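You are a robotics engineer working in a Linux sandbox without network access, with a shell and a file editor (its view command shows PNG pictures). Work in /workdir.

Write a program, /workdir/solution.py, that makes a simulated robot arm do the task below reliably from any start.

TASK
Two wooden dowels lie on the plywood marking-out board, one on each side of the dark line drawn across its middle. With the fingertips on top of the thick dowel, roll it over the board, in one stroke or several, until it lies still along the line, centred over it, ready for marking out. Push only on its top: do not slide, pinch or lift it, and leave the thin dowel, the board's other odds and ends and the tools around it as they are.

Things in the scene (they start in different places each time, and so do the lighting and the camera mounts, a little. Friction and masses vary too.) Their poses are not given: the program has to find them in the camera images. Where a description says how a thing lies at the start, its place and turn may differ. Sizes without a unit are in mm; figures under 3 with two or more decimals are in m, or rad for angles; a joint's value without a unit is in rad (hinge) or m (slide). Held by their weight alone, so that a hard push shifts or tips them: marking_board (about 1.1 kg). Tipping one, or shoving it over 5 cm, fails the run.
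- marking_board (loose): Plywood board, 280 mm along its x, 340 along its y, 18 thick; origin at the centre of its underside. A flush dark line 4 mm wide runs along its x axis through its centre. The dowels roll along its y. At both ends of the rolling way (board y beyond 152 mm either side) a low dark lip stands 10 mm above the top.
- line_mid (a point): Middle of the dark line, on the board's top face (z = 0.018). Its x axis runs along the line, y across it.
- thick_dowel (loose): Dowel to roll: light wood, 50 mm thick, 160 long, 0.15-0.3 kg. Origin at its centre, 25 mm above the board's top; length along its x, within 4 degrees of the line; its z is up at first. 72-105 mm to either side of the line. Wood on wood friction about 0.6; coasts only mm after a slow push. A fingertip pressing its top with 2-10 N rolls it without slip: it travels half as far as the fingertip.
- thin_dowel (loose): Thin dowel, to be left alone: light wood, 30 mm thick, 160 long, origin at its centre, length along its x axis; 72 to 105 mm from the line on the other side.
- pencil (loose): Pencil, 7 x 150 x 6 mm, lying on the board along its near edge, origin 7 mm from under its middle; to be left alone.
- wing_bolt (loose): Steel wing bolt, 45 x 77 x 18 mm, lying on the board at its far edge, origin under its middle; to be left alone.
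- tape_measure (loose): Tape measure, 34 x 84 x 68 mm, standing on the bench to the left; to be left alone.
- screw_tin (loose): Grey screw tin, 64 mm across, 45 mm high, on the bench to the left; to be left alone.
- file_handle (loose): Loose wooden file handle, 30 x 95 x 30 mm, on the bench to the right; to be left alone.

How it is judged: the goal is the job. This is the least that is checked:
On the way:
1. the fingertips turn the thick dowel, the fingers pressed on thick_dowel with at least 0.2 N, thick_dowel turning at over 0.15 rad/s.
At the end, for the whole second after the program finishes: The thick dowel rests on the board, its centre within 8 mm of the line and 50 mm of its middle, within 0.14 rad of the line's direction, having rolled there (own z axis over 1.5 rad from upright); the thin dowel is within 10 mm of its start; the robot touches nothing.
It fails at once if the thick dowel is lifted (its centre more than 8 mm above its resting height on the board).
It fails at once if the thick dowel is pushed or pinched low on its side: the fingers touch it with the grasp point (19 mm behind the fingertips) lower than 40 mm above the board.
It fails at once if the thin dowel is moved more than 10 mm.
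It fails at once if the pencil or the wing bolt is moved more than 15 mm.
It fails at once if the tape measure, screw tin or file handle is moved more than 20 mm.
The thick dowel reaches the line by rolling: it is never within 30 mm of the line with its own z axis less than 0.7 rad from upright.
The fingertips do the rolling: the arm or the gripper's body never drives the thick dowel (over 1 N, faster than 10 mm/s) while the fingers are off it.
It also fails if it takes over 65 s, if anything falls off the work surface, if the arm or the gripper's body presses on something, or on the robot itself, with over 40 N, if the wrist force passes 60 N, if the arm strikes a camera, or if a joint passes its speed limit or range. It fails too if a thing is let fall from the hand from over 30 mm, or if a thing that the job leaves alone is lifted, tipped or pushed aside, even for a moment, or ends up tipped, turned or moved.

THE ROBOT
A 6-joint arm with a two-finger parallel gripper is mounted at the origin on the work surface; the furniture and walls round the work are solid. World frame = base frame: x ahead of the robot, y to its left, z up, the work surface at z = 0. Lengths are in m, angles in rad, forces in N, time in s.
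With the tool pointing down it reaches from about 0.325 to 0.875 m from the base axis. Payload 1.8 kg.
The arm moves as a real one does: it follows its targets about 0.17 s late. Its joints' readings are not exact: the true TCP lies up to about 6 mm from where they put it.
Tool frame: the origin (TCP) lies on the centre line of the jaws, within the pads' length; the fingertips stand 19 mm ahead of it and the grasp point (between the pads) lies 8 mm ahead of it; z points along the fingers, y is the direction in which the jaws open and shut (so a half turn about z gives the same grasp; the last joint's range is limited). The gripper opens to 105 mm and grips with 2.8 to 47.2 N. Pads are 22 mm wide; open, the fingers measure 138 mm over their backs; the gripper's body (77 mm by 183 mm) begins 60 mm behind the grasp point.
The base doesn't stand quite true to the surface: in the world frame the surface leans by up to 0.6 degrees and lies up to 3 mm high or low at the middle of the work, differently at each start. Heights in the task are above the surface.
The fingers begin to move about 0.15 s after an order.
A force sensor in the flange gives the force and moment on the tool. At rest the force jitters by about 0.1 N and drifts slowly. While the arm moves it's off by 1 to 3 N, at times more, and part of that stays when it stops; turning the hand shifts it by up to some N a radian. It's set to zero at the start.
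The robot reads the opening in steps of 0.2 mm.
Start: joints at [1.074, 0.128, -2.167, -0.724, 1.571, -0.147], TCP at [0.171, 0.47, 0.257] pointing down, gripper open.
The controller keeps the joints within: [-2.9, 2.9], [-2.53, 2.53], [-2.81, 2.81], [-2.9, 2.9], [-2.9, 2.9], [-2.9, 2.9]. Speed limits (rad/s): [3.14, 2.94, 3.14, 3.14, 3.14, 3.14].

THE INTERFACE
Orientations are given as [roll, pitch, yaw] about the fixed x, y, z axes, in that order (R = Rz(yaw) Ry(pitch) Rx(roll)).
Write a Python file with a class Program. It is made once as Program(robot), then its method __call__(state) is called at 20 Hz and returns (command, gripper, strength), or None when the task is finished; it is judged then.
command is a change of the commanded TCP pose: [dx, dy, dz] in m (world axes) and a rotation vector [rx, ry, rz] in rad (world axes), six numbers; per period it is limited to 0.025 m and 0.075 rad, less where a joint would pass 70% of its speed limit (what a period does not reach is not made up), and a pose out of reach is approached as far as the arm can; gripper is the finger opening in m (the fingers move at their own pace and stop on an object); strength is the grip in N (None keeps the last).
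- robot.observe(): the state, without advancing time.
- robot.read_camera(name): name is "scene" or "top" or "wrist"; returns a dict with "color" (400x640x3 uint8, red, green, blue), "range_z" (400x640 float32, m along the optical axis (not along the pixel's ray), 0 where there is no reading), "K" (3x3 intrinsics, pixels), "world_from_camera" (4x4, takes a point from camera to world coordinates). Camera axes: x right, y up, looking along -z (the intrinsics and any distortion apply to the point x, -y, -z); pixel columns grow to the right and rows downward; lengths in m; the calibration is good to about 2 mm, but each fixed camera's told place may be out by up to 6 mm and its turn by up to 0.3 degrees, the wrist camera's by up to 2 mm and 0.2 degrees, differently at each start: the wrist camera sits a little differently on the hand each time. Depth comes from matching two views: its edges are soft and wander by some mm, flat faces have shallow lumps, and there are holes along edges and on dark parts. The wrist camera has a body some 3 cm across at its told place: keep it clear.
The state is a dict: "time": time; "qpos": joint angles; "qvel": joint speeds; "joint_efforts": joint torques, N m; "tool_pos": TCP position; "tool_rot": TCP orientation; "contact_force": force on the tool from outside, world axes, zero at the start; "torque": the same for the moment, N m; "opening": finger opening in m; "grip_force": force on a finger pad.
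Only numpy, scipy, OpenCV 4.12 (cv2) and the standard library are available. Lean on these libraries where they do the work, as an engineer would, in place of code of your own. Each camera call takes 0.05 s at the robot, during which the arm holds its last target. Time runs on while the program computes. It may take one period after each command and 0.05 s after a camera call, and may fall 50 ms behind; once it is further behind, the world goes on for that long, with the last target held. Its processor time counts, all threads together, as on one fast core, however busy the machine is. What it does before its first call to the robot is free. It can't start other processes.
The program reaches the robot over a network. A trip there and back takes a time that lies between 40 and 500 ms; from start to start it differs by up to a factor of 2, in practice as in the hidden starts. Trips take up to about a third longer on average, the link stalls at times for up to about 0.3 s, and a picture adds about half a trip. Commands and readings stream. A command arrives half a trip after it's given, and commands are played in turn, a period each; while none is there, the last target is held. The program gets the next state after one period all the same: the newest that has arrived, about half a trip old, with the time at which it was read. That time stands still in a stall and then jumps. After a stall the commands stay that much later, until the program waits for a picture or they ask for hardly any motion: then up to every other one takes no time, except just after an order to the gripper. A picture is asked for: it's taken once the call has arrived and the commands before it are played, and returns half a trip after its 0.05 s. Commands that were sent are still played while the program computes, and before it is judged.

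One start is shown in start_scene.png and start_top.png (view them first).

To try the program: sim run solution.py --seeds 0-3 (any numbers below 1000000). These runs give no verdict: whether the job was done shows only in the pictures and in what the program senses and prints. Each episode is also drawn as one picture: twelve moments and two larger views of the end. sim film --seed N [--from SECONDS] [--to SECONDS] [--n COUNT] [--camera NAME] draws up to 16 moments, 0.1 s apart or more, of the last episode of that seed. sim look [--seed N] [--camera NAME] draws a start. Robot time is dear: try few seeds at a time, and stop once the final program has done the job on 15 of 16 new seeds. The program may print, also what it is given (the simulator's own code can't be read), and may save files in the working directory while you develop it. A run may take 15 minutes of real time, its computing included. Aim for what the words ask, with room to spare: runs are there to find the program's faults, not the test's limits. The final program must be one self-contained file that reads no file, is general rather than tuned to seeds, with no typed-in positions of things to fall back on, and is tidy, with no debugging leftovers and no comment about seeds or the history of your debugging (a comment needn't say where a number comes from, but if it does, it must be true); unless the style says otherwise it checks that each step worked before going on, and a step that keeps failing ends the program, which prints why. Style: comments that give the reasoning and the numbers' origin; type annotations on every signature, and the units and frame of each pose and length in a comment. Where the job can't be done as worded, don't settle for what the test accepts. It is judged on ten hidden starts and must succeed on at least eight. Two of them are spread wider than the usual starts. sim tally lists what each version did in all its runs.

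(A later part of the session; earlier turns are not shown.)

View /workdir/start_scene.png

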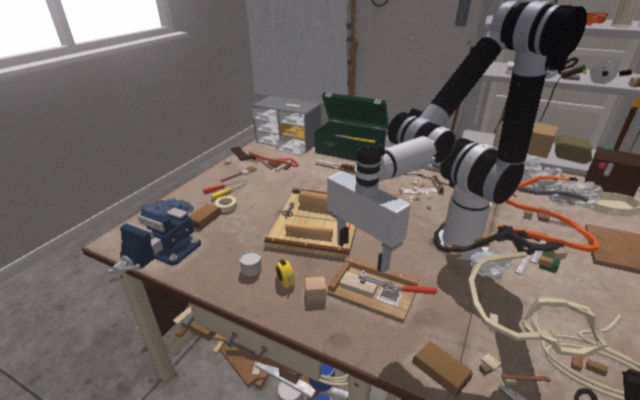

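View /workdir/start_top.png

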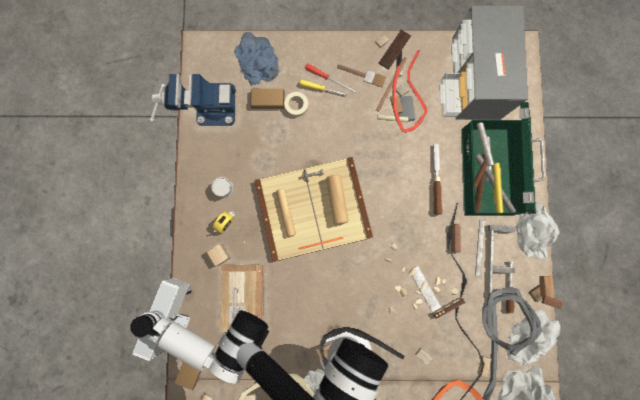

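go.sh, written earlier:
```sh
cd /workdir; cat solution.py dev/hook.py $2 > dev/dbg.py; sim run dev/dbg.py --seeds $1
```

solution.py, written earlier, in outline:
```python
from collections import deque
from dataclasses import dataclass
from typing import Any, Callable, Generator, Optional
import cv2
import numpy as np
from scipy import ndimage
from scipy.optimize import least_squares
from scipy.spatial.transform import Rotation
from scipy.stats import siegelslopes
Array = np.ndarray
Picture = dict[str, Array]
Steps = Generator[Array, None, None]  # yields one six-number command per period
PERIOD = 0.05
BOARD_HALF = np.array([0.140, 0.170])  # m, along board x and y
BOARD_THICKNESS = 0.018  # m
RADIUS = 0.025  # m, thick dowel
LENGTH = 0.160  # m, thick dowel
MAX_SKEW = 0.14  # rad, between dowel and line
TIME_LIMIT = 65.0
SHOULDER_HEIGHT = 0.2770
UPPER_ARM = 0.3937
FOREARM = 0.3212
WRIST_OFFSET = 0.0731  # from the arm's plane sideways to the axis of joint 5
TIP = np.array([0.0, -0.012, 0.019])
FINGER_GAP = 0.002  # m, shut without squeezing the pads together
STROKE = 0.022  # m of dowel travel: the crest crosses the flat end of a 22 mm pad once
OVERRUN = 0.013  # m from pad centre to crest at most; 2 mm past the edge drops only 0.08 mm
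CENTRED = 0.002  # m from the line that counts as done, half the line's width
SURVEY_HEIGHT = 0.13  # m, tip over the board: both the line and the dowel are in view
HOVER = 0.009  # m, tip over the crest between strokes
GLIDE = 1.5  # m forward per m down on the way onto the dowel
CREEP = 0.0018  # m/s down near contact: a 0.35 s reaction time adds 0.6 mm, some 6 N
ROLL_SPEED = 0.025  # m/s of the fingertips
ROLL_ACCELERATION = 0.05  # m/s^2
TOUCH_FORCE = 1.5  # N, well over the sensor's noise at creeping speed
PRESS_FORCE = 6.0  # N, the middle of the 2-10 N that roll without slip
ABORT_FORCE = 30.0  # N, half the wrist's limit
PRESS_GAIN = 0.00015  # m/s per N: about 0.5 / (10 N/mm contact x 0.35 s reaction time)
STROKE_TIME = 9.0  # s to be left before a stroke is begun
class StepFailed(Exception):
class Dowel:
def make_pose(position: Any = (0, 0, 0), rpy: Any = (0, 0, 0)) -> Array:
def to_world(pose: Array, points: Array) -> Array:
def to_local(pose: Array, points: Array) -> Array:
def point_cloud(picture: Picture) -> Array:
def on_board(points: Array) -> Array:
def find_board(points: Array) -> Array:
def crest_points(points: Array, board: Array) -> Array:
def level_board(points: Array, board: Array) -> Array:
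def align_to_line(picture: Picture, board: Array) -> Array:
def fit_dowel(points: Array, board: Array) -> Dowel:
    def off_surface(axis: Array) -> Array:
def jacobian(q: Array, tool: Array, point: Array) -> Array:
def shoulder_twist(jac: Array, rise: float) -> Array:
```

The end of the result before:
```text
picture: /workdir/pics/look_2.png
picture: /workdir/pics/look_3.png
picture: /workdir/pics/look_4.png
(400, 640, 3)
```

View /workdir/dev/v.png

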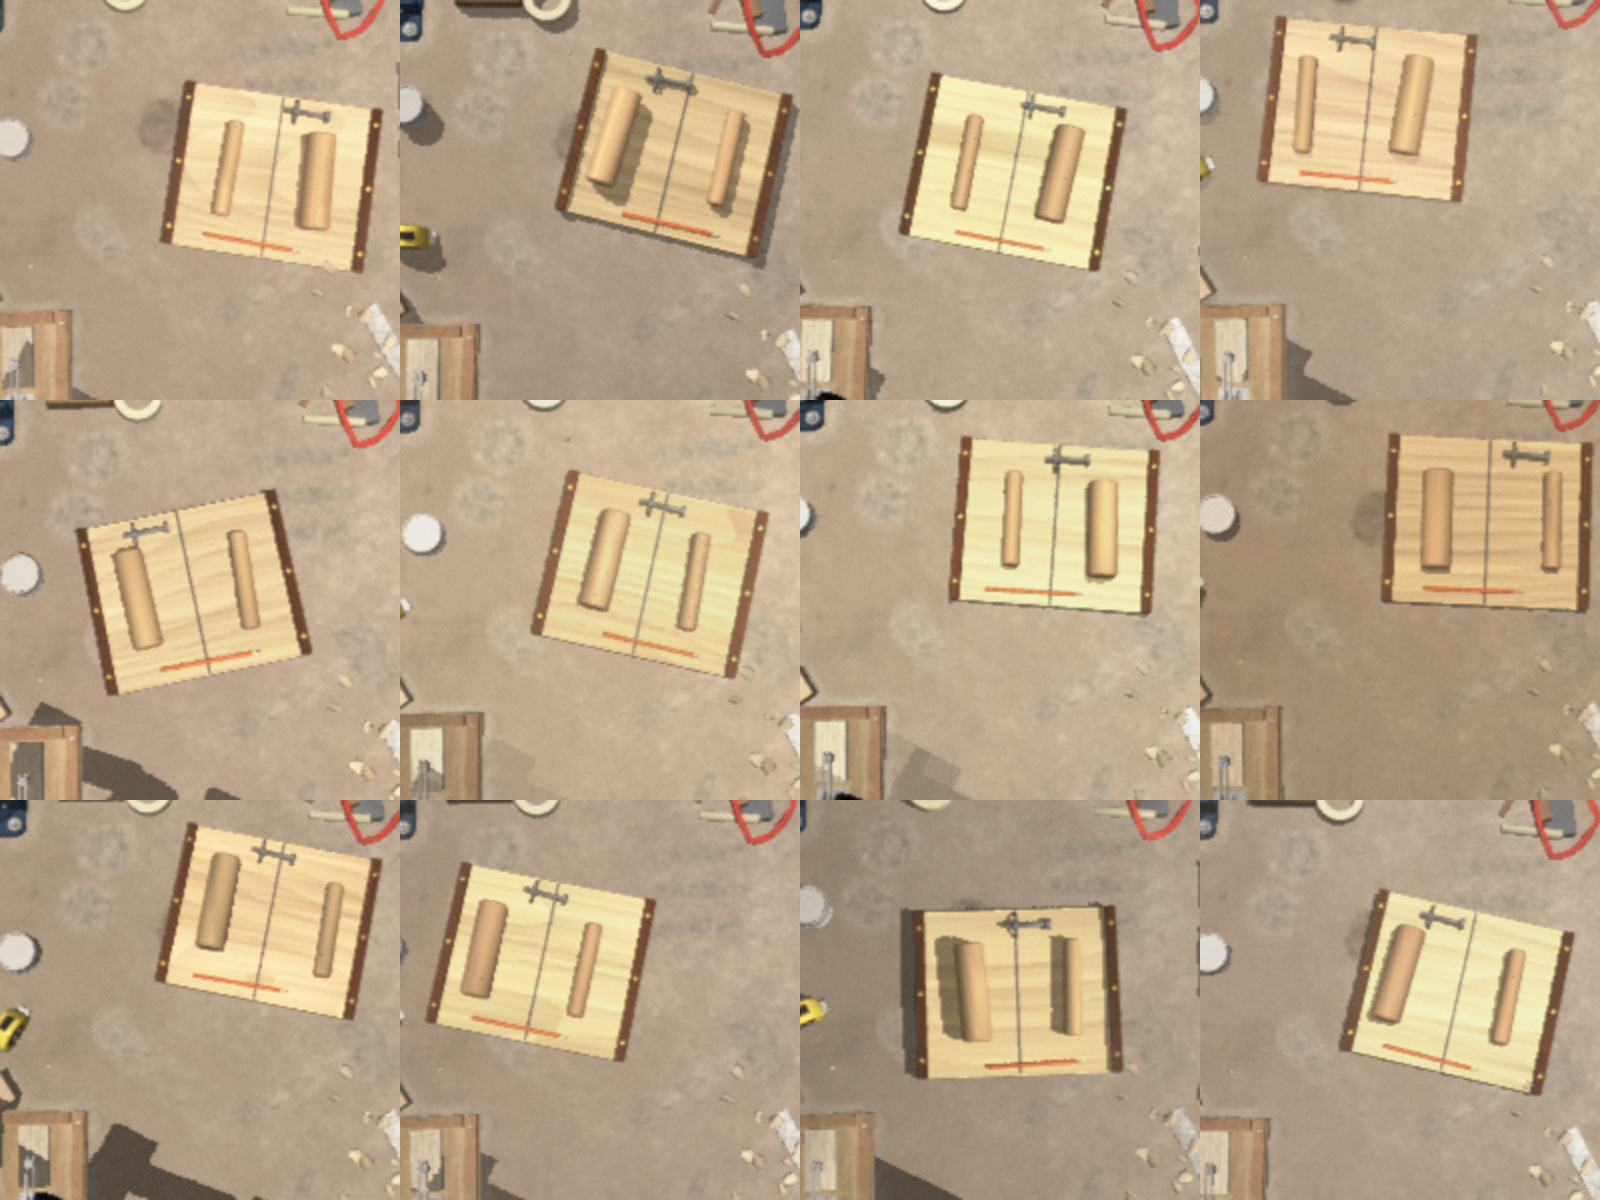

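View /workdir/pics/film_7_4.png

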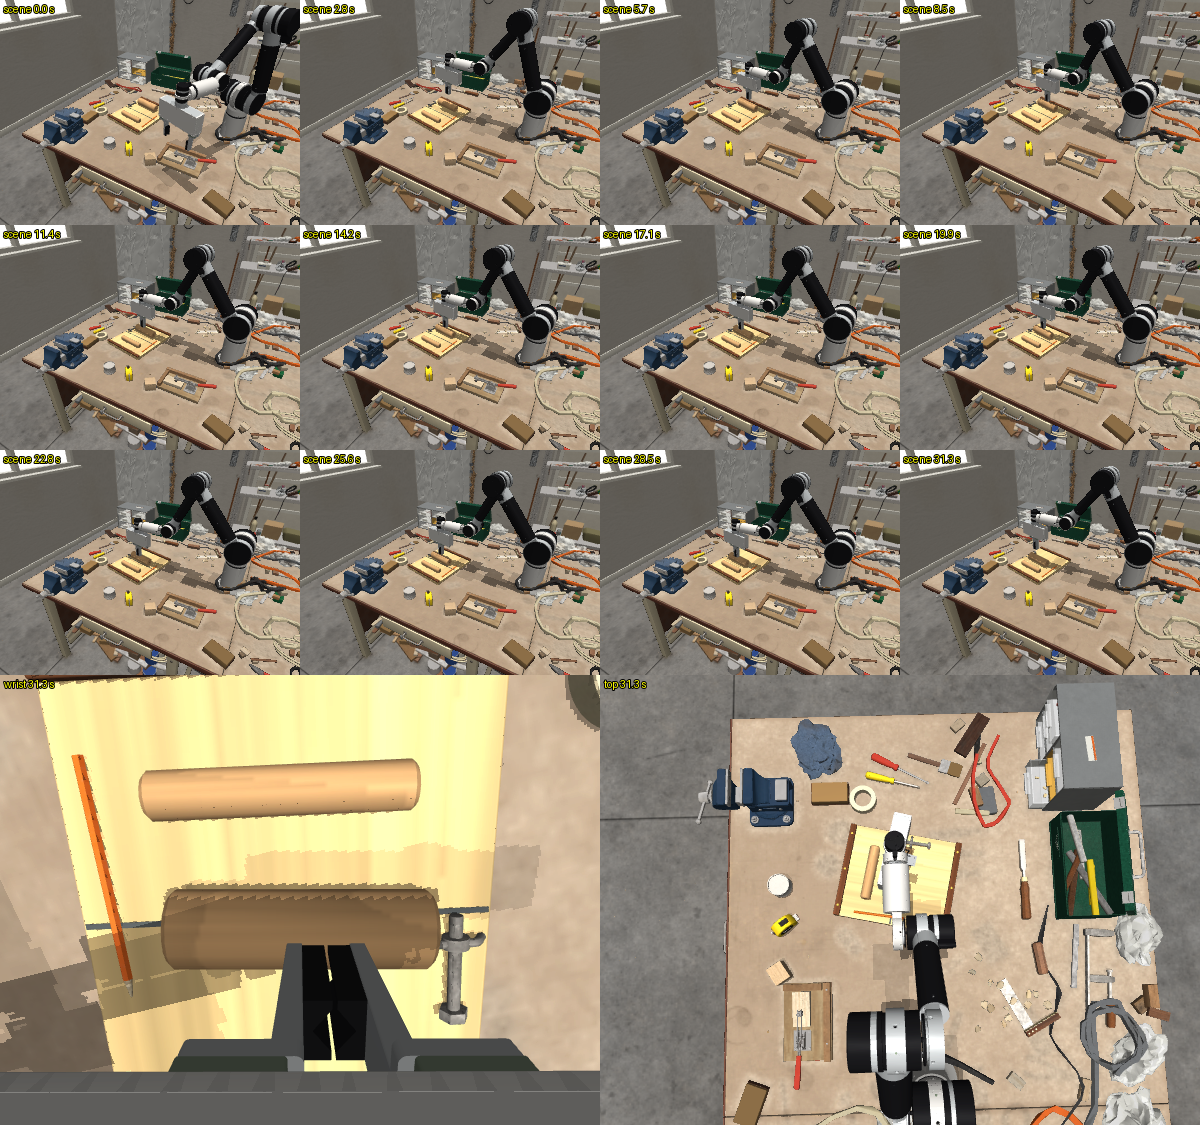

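```bash
cd /workdir; cat > dev/ortho.py <<'E'
import pickle,sys,numpy as np,cv2
sys.path.insert(0,'.')
from solution import *
def ortho(c,B,z=0,x=(-.15,.15),y=(-.15,.15),res=.0005):
    X,Y=np.meshgrid(np.arange(*x,res),np.arange(y[1],y[0],-res))
    s=to_local(c['world_from_camera'],to_world(B,np.stack([X,Y,0*X+z],-1)));k=c['K'];d=-s[...,2]
    return cv2.remap(c['color'][...,::-1].copy(),(k[0,2]+k[0,0]*s[...,0]/d).astype('f4'),(k[1,2]-k[1,1]*s[...,1]/d).astype('f4'),cv2.INTER_CUBIC)
if __name__=='__main__':
    d=pickle.load(open('dev/exp_%s.pkl'%sys.argv[1],'rb'))
    B=find_board(point_cloud(d['pics'][0]));c=d['pics'][1];B=align_to_line(c,level_board(point_cloud(c),B))
    ims=[ortho(c,B,.009,(.08,.15),(-.1,.06),.00025) for c in d['pics'][1:7]]
    for im in ims:
        for x in range(0,280,40):cv2.line(im,(x,0),(x,640),(255,0,0))
        for y in range(0,640,40):cv2.line(im,(0,y),(280,y),(255,0,0))
    cv2.imwrite('dev/v.png',np.hstack(ims))
E
python3 dev/ortho.py 35448
```

View /workdir/dev/v.png

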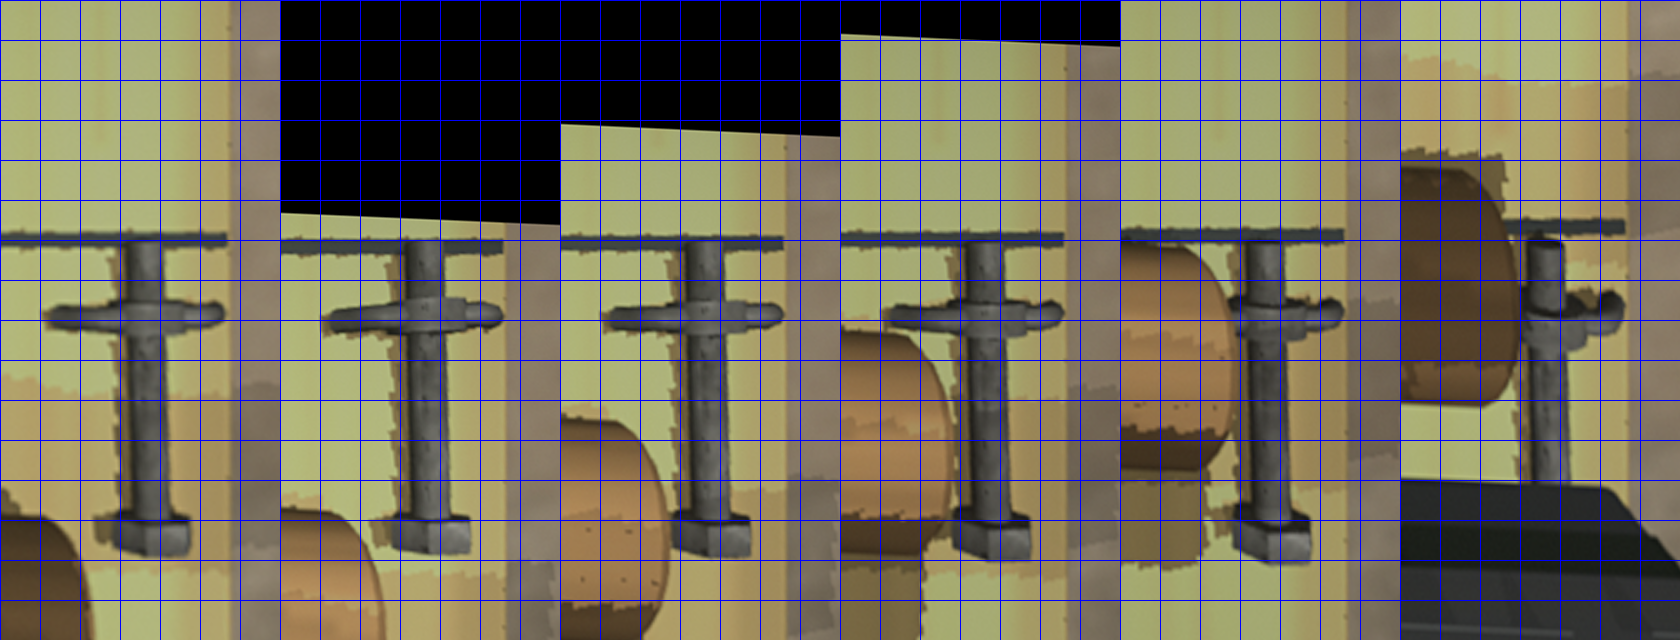

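```bash
cd /workdir; sh dev/go.sh 11,14,19
```

```text
seed 11: ran (40.44 s, 0.9 s of it while the program computed)
  peaks (forces smoothed over 0.04 s; joint_speed as a share of its limit): {'wrist_N': 11.4, 'joint_speed': 0.26}
  printed:
      t 4.2 x 0.1 y 102.8 skew -0.052 board [ 0.568 -0.046  0.012] yaw -13
      rho -0.37 r 0.59 touch -1.5 Fz p10 2.7 med 5.4 max 6.7 Fxy 1.7 lean 0.045 dur 2.1
      t 13.4 x -0.6 y 82.2 skew -0.051
    stroke: -20.6 of -20.6 mm, no trouble
      rho -0.33 r 0.59 touch -1.5 Fz p10 4.1 med 5.7 max 7.0 Fxy 1.9 lean 0.037 dur 2.1
      t 19.8 x -1.7 y 61.8 skew -0.049
    stroke: -20.3 of -20.6 mm, no trouble
      rho -0.30 r 0.58 touch -1.4 Fz p10 4.0 med 5.6 max 6.6 Fxy 2.6 lean 0.029 dur 2.1
      t 26.1 x -2.8 y 41.5 skew -0.050
    stroke: -20.4 of -20.6 mm, no trouble
      rho -0.27 r 0.57 touch -1.3 Fz p10 4.1 med 5.5 max 6.2 Fxy 2.0 lean 0.022 dur 2.1
      t 32.3 x -3.8 y 20.9 skew -0.050
    stroke: -20.5 of -20.8 mm, no trouble
      rho -0.24 r 0.57 touch -1.4 Fz p10 4.2 med 5.2 max 10.9 Fxy 3.6 lean 0.016 dur 2.2
      t 38.4 x -5.0 y -0.4 skew -0.051
    stroke: -21.3 of -21.0 mm, no trouble
    done: centre -0.4 mm from the line, skew -0.051 rad
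    log 31608
seed 14: ran (38.69 s, 0.94 s of it while the program computed)
  peaks (forces smoothed over 0.04 s; joint_speed as a share of its limit): {'wrist_N': 9.83, 'joint_speed': 0.36}
  printed:
      t 3.6 x -1.3 y 90.2 skew 0.029 board [0.504 0.085 0.016] yaw 11
      rho -0.13 r 0.52 touch -2.5 Fz p10 4.2 med 5.3 max 8.1 Fxy 2.3 lean -0.014 dur 1.9
      t 12.9 x -0.5 y 71.9 skew 0.030
    stroke: -18.3 of -18.0 mm, no trouble
      rho -0.09 r 0.51 touch -2.3 Fz p10 4.0 med 5.6 max 6.7 Fxy 2.2 lean -0.016 dur 1.9
      t 18.9 x 0.1 y 53.9 skew 0.030
    stroke: -18.0 of -18.0 mm, no trouble
      rho -0.06 r 0.51 touch -2.4 Fz p10 4.3 med 5.7 max 7.1 Fxy 2.7 lean -0.018 dur 1.9
      t 25.1 x 0.4 y 35.7 skew 0.030
    stroke: -18.1 of -18.0 mm, no trouble
      rho -0.02 r 0.51 touch -2.6 Fz p10 3.8 med 5.9 max 8.3 Fxy 2.8 lean -0.021 dur 1.9
      t 31.2 x 1.0 y 17.8 skew 0.030
    stroke: -17.9 of -17.9 mm, no trouble
      rho 0.01 r 0.51 touch -2.1 Fz p10 4.1 med 7.0 max 9.6 Fxy 2.8 lean -0.020 dur 1.9
      t 36.7 x 1.3 y -0.2 skew 0.030
    stroke: -18.1 of -17.8 mm, no trouble
    done: centre -0.2 mm from the line, skew +0.030 rad
    log 31388
seed 19: ran (38.99 s, 0.53 s of it while the program computed)
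  peaks (forces smoothed over 0.04 s; joint_speed as a share of its limit): {'wrist_N': 7.47, 'joint_speed': 0.24}
  printed:
      t 3.3 x -9.4 y 96.1 skew 0.007 board [0.546 0.163 0.015] yaw -13
      rho -0.60 r 0.61 touch -1.9 Fz p10 2.9 med 6.3 max 7.4 Fxy 1.8 lean 0.100 dur 2.0
      t 12.5 x -9.4 y 76.6 skew 0.005
    stroke: -19.5 of -19.2 mm, no trouble
      rho -0.58 r 0.60 touch -1.9 Fz p10 4.1 med 6.5 max 7.6 Fxy 1.4 lean 0.088 dur 2.0
      t 18.7 x -9.3 y 57.9 skew 0.006
    stroke: -18.7 of -19.1 mm, no trouble
      rho -0.56 r 0.59 touch -1.9 Fz p10 4.3 med 6.5 max 7.5 Fxy 1.3 lean 0.075 dur 2.0
      t 25.0 x -9.0 y 38.8 skew 0.005
    stroke: -19.1 of -19.3 mm, no trouble
      rho -0.54 r 0.58 touch -1.7 Fz p10 3.9 med 6.2 max 7.2 Fxy 1.3 lean 0.062 dur 2.0
      t 31.1 x -9.0 y 19.6 skew 0.005
    stroke: -19.2 of -19.4 mm, no trouble
      rho -0.52 r 0.57 touch -1.6 Fz p10 4.6 med 6.0 max 7.6 Fxy 1.2 lean 0.051 dur 2.0
      t 37.0 x -9.1 y 0.1 skew 0.005
    stroke: -19.5 of -19.6 mm, no trouble
    done: centre +0.1 mm from the line, skew +0.005 rad
    log 31752
seed 11 drawn, picture: /workdir/pics/film_10_11.png
seed 14 drawn, picture: /workdir/pics/film_10_14.png
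seed 19 drawn, picture: /workdir/pics/film_10_19.png
3 run
```

```bash
cd /workdir; cat > dev/surv.py <<'E'

def _w(s):
    yield from s.look(s.locate)
    yield from s.survey()
Program.work=_w
E
cat > dev/clear.py <<'E'
import pickle,sys,numpy as np,cv2
sys.path.insert(0,'.');sys.path.insert(0,'dev')
from solution import *
from ortho import ortho
ims=[]
for n in sys.argv[1:]:
    d=pickle.load(open('dev/exp_%s.pkl'%n,'rb'))
    B=find_board(point_cloud(d['pics'][0]));c=d['pics'][1];P=point_cloud(c);B=align_to_line(c,level_board(P,B));w=fit_dowel(P,B)
    im=ortho(c,B,0,(-.16,.16),(-.12,.12),.0005).astype(float);sat=(im[...,2]-im[...,0])/(im[...,2]+1)
    q=to_local(B,P);f=q[(abs(q[:,2])<.009)&(abs(q[:,1])<.1)&(abs(q[:,0])<.17)]
    e=np.percentile(f[:,0],[.3,99.7]);mid=e.mean()
    im=ortho(c,B,.009,(.07,.14),(-.11,.11),.0005);g=im.astype(float);m=((g[...,2]-g[...,0])/(g[...,2]+1)<.14)
    m=cv2.morphologyEx(m.astype('u1'),cv2.MORPH_OPEN,np.ones((3,3)));yy,xx=np.nonzero(m);X=.07+xx*.0005;Y=.11-yy*.0005
    k=(abs(Y)>.005)&(X<.13);X,Y=X[k],Y[k];i=X.argmin()
    sg=np.sign(w.y);path=sg*Y>-.024
    gap=(X-(w.x+.08-(Y-w.y)*w.skew))[path]
    print(n,'x0 %.1f skew %.3f y %.0f xend %.1f wing x %.1f y %.0f gap %.1f'%((w.x-mid)*1e3,w.skew,w.y*1e3,(w.x-mid+w.y*w.skew)*1e3,(X[i]-mid)*1e3,Y[i]*1e3,gap.min()*1e3 if len(gap) else 99))
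    im[m>0,2]=255;ims.append(im)
ims=ims[:24]
while len(ims)%12:ims.append(ims[0]*0)
cv2.imwrite('dev/v.png',np.vstack([np.hstack(ims[i:i+12]) for i in range(0,len(ims),12)]))
E
sh dev/go.sh 30-45 dev/surv.py > dev/surv.txt; grep -c . dev/surv.txt; grep -E "stopped|Error|error" dev/surv.txt; grep -E "^seed .*ran|log |board" dev/surv.txt | paste - - - | cut -c1-200
python3 dev/clear.py 33134 35448 31608 31388 31752 $(grep "log " dev/surv.txt | awk '{print $2}')
```

View /workdir/dev/v.png

```text
97
seed 30: ran (5.86 s, 0.72 s of it while the program computed)	      t 3.9 x 3.7 y 101.3 skew -0.053 board [ 0.447 -0.068  0.013] yaw 3	    log 30030
seed 31: ran (5.68 s, 0.72 s of it while the program computed)	      t 3.7 x -1.8 y -94.9 skew -0.042 board [0.497 0.083 0.015] yaw -1	    log 30100
seed 32: ran (5.64 s, 0.71 s of it while the program computed)	      t 3.7 x -1.7 y 104.4 skew 0.026 board [ 0.521 -0.013  0.017] yaw -5	    log 33161
seed 33: ran (5.87 s, 0.75 s of it while the program computed)	      t 3.9 x -8.0 y -88.1 skew 0.007 board [0.603 0.1   0.011] yaw -7	    log 35606
seed 34: ran (5.5 s, 0.49 s of it while the program computed)	      t 3.5 x -1.0 y 98.7 skew 0.057 board [ 0.532 -0.008  0.011] yaw 5	    log 34790
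seed 35: ran (6.12 s, 0.72 s of it while the program computed)	      t 4.1 x -8.7 y 72.6 skew 0.058 board [ 0.543 -0.073  0.013] yaw 13	    log 34124
seed 36: ran (6.12 s, 0.65 s of it while the program computed)	      t 4.2 x 1.7 y -99.6 skew 0.049 board [ 0.458 -0.068  0.018] yaw -2	    log 32425
seed 37: ran (5.86 s, 0.73 s of it while the program computed)	      t 3.9 x -9.9 y -101.1 skew -0.059 board [0.593 0.111 0.011] yaw 6	    log 35075
seed 38: ran (6.13 s, 0.79 s of it while the program computed)	      t 4.1 x 0.1 y 73.7 skew -0.001 board [ 0.573 -0.042  0.016] yaw 4	    log 31865
seed 39: ran (5.52 s, 0.7 s of it while the program computed)	      t 3.5 x -1.6 y 98.1 skew -0.040 board [0.553 0.093 0.018] yaw -5	    log 32334
seed 40: ran (5.72 s, 0.68 s of it while the program computed)	      t 3.8 x 6.2 y 103.3 skew -0.024 board [0.503 0.001 0.014] yaw -12	    log 32592
seed 41: ran (5.98 s, 0.62 s of it while the program computed)	      t 4.0 x 6.4 y 83.3 skew 0.015 board [0.548 0.002 0.021] yaw 10	    log 32086
seed 42: ran (5.72 s, 0.55 s of it while the program computed)	      t 3.8 x -11.0 y -90.0 skew 0.038 board [0.493 0.012 0.018] yaw 6	    log 31751
seed 43: ran (6.09 s, 0.54 s of it while the program computed)	      t 4.0 x -2.5 y -89.9 skew -0.032 board [ 0.532 -0.03   0.018] yaw 10	    log 34349
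seed 44: ran (5.78 s, 0.75 s of it while the program computed)	      t 3.6 x -6.7 y -84.5 skew -0.026 board [0.447 0.094 0.015] yaw 14	    log 33890
seed 45: ran (5.92 s, 0.55 s of it while the program computed)	      t 3.9 x -7.9 y 98.0 skew 0.013 board [ 0.542 -0.082  0.017] yaw 9	    log 33802
33134 x0 3.4 skew -0.048 y -101 xend 8.3 wing x 72.5 y 110 gap 13.1
35448 x0 5.9 skew -0.043 y -86 xend 9.5 wing x 66.6 y 110 gap 1.4
31608 x0 -5.7 skew -0.052 y 103 xend -11.0 wing x 64.3 y -89 gap 16.2
31388 x0 2.3 skew 0.029 y 90 xend 4.9 wing x 73.6 y -60 gap 19.2
31752 x0 -2.9 skew 0.007 y 96 xend -2.2 wing x 76.6 y -64 gap 13.5
30030 x0 5.3 skew -0.053 y 101 xend -0.1 wing x 71.6 y -67 gap 11.4
30100 x0 8.6 skew -0.042 y -95 xend 12.6 wing x 80.4 y 110 gap -2.1
33161 x0 2.9 skew 0.026 y 104 xend 5.5 wing x 74.6 y -57 gap 5.2
35606 x0 -5.5 skew 0.007 y -88 xend -6.1 wing x 72.4 y 110 gap 14.7
34790 x0 -0.3 skew 0.057 y 99 xend 5.4 wing x 90.1 y 10 gap 5.2
34124 x0 -6.6 skew 0.058 y 73 xend -2.4 wing x 72.1 y -99 gap 13.6
32425 x0 -3.7 skew 0.049 y -100 xend -8.5 wing x 64.7 y 110 gap 16.7
35075 x0 -4.5 skew -0.059 y -101 xend 1.5 wing x 75.4 y 110 gap 10.7
31865 x0 7.2 skew -0.001 y 74 xend 7.2 wing x 77.1 y -68 gap 2.9
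32334 x0 1.3 skew -0.040 y 98 xend -2.6 wing x 72.9 y -59 gap 10.3
32592 x0 2.5 skew -0.024 y 103 xend 0.1 wing x 66.4 y -74 gap 9.9
32086 x0 5.5 skew 0.015 y 83 xend 6.7 wing x 69.2 y -62 gap 2.2
31751 x0 -5.9 skew 0.038 y -90 xend -9.3 wing x 75.1 y 110 gap 33.1
34349 x0 -0.7 skew -0.032 y -90 xend 2.2 wing x 71.8 y 110 gap 22.3
33890 x0 3.6 skew -0.026 y -84 xend 5.8 wing x 80.2 y 110 gap 6.4
33802 x0 0.7 skew 0.013 y 98 xend 2.0 wing x 78.6 y -64 gap 11.1
```

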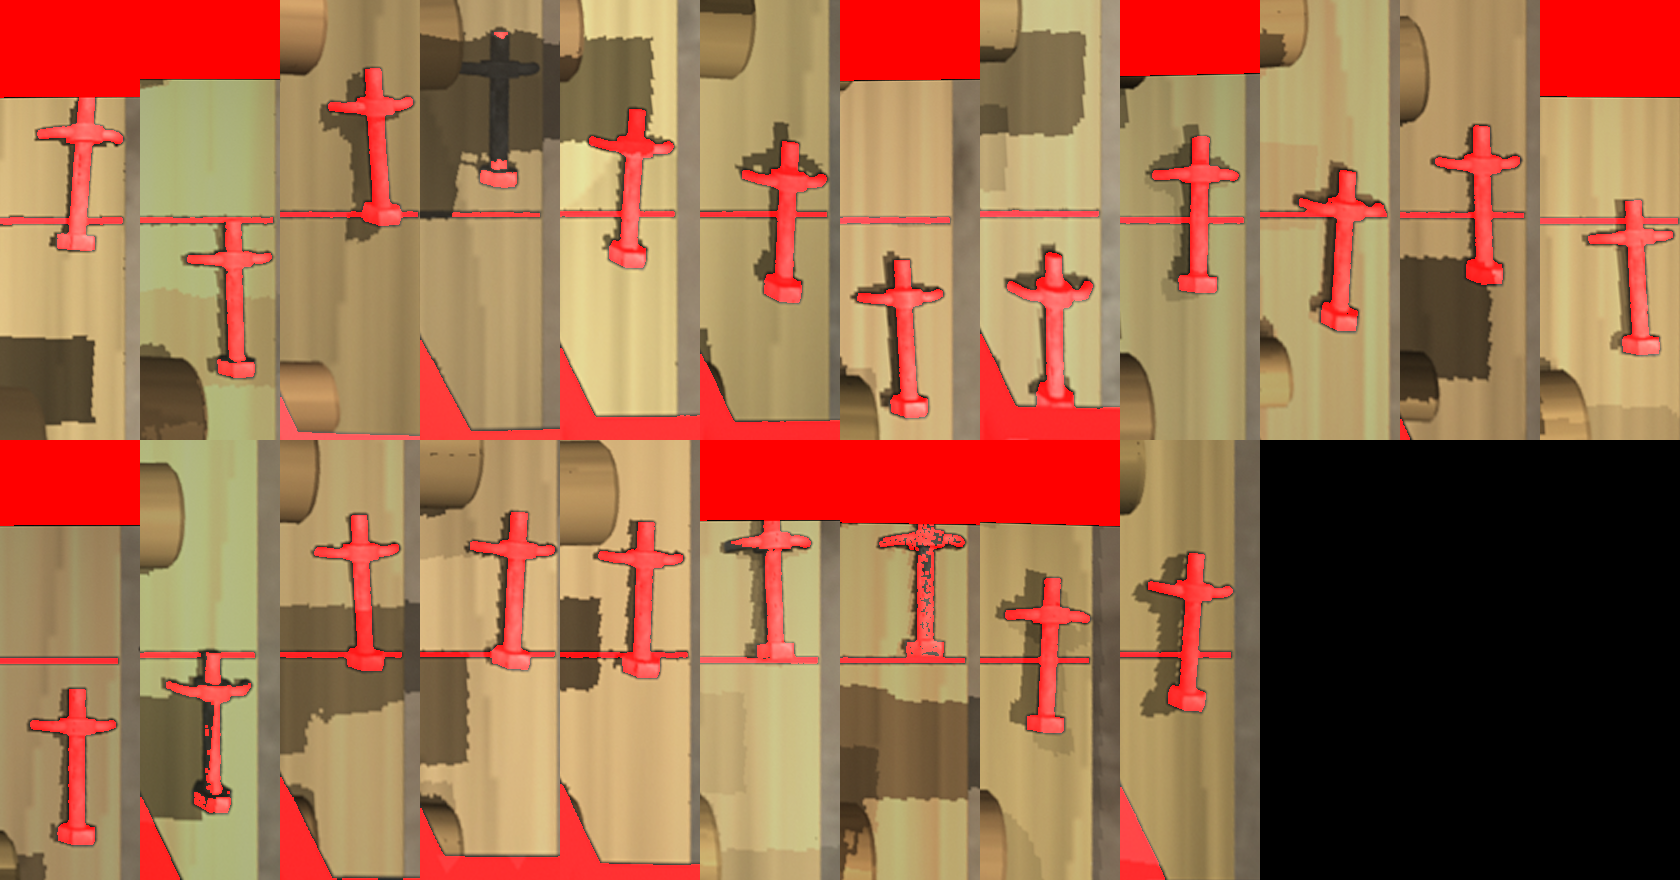

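```bash
cd /workdir; sh dev/go.sh 31; python3 dev/ortho.py 30100
```

View /workdir/dev/v.png

```text
seed 31: ran (37.58 s, 0.72 s of it while the program computed)
  peaks (forces smoothed over 0.04 s; joint_speed as a share of its limit): {'wrist_N': 11.86, 'joint_speed': 0.33}
  printed:
      t 3.7 x -1.8 y -94.9 skew -0.042 board [0.497 0.083 0.015] yaw -1
      rho 0.03 r 0.49 touch -0.4 Fz p10 4.7 med 6.1 max 11.1 Fxy 4.4 lean -0.017 dur 2.2
      t 11.9 x -3.0 y -75.4 skew -0.045
    stroke: +19.6 of +19.0 mm, no trouble
      rho 0.07 r 0.49 touch 0.1 Fz p10 2.4 med 4.1 max 7.5 Fxy 3.4 lean -0.019 dur 2.2
      t 18.0 x -1.6 y -56.1 skew -0.045
    stroke: +19.3 of +18.9 mm, no trouble
      rho 0.11 r 0.50 touch -0.2 Fz p10 3.8 med 5.6 max 8.9 Fxy 4.3 lean -0.019 dur 2.0
      t 24.1 x -0.6 y -36.9 skew -0.046
    stroke: +19.2 of +18.7 mm, no trouble
      rho 0.15 r 0.50 touch -0.3 Fz p10 4.7 med 5.7 max 6.6 Fxy 2.7 lean -0.019 dur 2.0
      t 30.0 x 0.3 y -17.9 skew -0.045
    stroke: +18.9 of +18.5 mm, no trouble
      rho 0.19 r 0.50 touch -0.4 Fz p10 4.5 med 5.6 max 6.3 Fxy 2.8 lean -0.020 dur 1.9
      t 35.5 x 0.9 y 0.3 skew -0.044
    stroke: +18.2 of +17.9 mm, no trouble
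    done: centre +0.3 mm from the line, skew -0.044 rad
    log 30100
seed 31 drawn, picture: /workdir/pics/film_27_31.png
1 run
```

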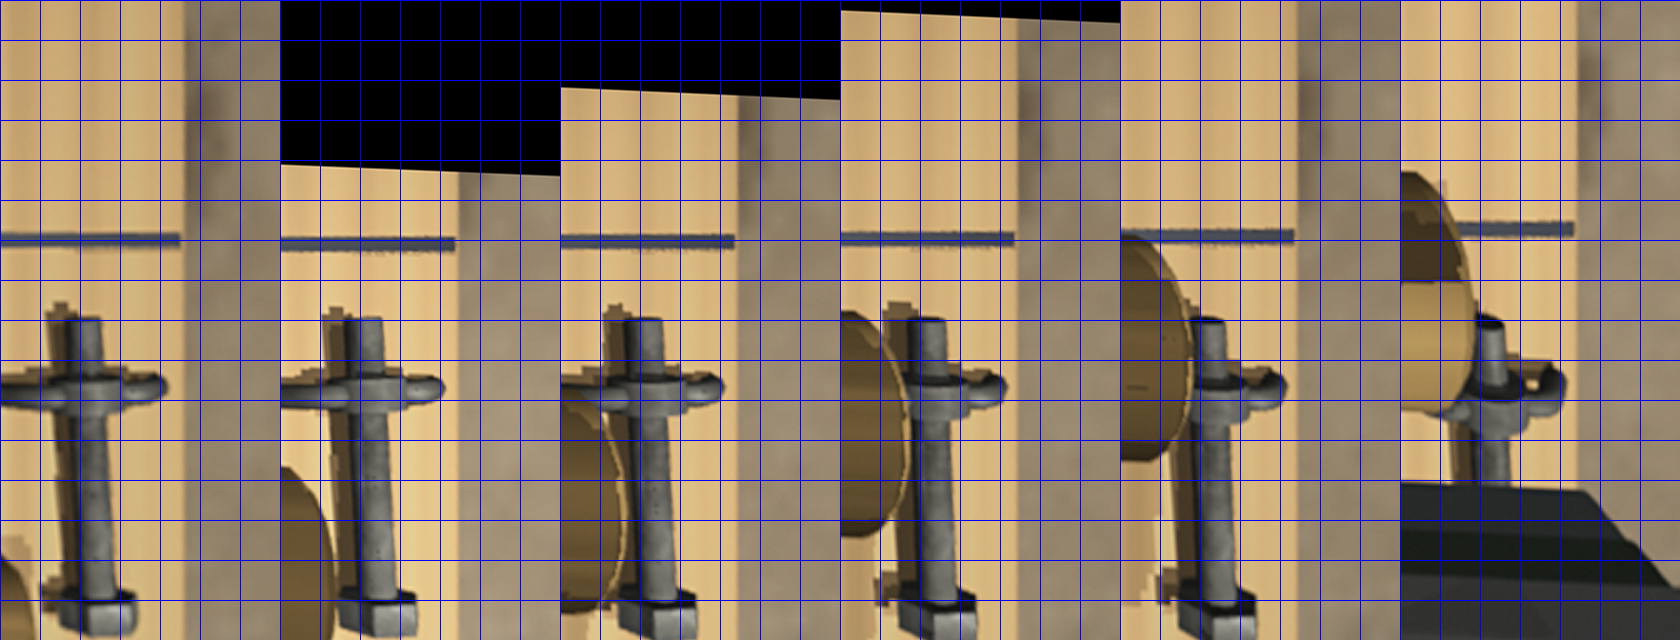

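```bash
cd /workdir; cat > dev/lean.py <<'E'
import sys;sys.path.insert(0,'.')
from solution import *
def fk(q):
    R=lambda a,t:Rotation.from_euler(a,t).as_matrix()
    up=np.array([0,0,1.]);out=np.array([np.cos(q[0]),np.sin(q[0]),0]);side=np.cross(up,out)
    u,f,l=(np.sin(a)*out+np.cos(a)*up for a in np.cumsum([q[1],-q[2],q[3]]))
    W=.277*up+.39365*u+.32115*f+.0731*side+.20377*l
    M=R('z',q[0])@R('y',q[1]-q[2]+q[3]-np.pi/2)@R('x',(q[4]-np.pi/2))@R('x',np.pi)@R('z',q[5])
    T=np.eye(4);T[:3,:3]=M;T[:3,3]=W+.19718*M[:,2];return T
def ik(T,q):
    for i in range(30):
        C=fk(q);e=np.r_[T[:3,3]-C[:3,3],Rotation.from_matrix(T[:3,:3]@C[:3,:3].T).as_rotvec()]
        q=q+np.linalg.solve(jacobian(q,C,C[:3,3]),e)*(.5 if i<8 else 1)
        if i>8 and abs(e).max()<1e-8:break
    return q
def sim(r,rho):
    lane=make_pose((r,0,.066),(0,0,-np.arcsin(rho)))
    q=ik(hand_pose(lane,(0,-.0245,.009)),np.array([-.1,.6,-2.1,-1.1,1.57,-1.5]));mx=0
    for f,z,n in((.0003,-.0002,55),(.00125,0,35)):
        for i in range(n):
            T=fk(q);J=jacobian(q,T,to_world(T,TIP));tw=stroke_twist(J,lane[:3,1],f,z)
            dq=np.linalg.solve(J,tw);q=q+dq;mx=max(mx,abs(dq).max()*20)
    return fk(q)[:3,2]@lane[:3,0],mx
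print(fk(np.array([1.074,.128,-2.167,-.724,1.571,-.147]))[:3,3])
for r in(.38,.45,.55,.6,.63,.66,.69,.72,.75,.78):
    print(r,'  '.join('%6.3f/%4.2f'%sim(r,p) for p in(.3,0,-.1,-.2,-.4,-.6,-.75)))
E
python3 dev/lean.py
```

```text
[0.17140003 0.46960739 0.25743367]
0.38 -0.023/0.07  -0.028/0.06  -0.028/0.06  -0.027/0.06  -0.024/0.06  -0.019/0.06  -0.015/0.09
0.45 -0.025/0.05  -0.024/0.05  -0.022/0.05  -0.018/0.05  -0.011/0.05  -0.003/0.07   0.006/0.09
0.55 -0.020/0.04  -0.020/0.04  -0.009/0.04   0.005/0.05   0.034/0.10   0.069/0.16   0.113/0.22
0.6 -0.018/0.04  -0.018/0.04   0.002/0.04   0.025/0.08   0.068/0.17   0.119/0.29   0.181/0.42
0.63 -0.018/0.04  -0.017/0.04   0.012/0.06   0.042/0.12   0.095/0.27   0.156/0.47   0.228/0.71
0.66 -0.017/0.04  -0.016/0.04   0.028/0.11   0.066/0.22   0.128/0.53   0.199/1.14  -0.438/0.58
0.69 -0.016/0.04  -0.013/0.04   0.055/0.36   0.101/0.90   0.230/6.09  -0.332/1.11  -0.413/0.42
0.72 -0.015/0.04  -0.019/0.04  -0.096/0.30  -0.145/0.48  -0.221/0.68  -0.305/0.42  -0.391/0.32
0.75 -0.015/0.04  -0.016/0.03  -0.072/0.11  -0.118/0.19  -0.192/0.33  -0.283/0.29  -0.371/0.26
0.78 -0.014/0.04  -0.015/0.03  -0.058/0.07  -0.098/0.12  -0.171/0.21  -0.264/0.22  -0.353/0.22
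```

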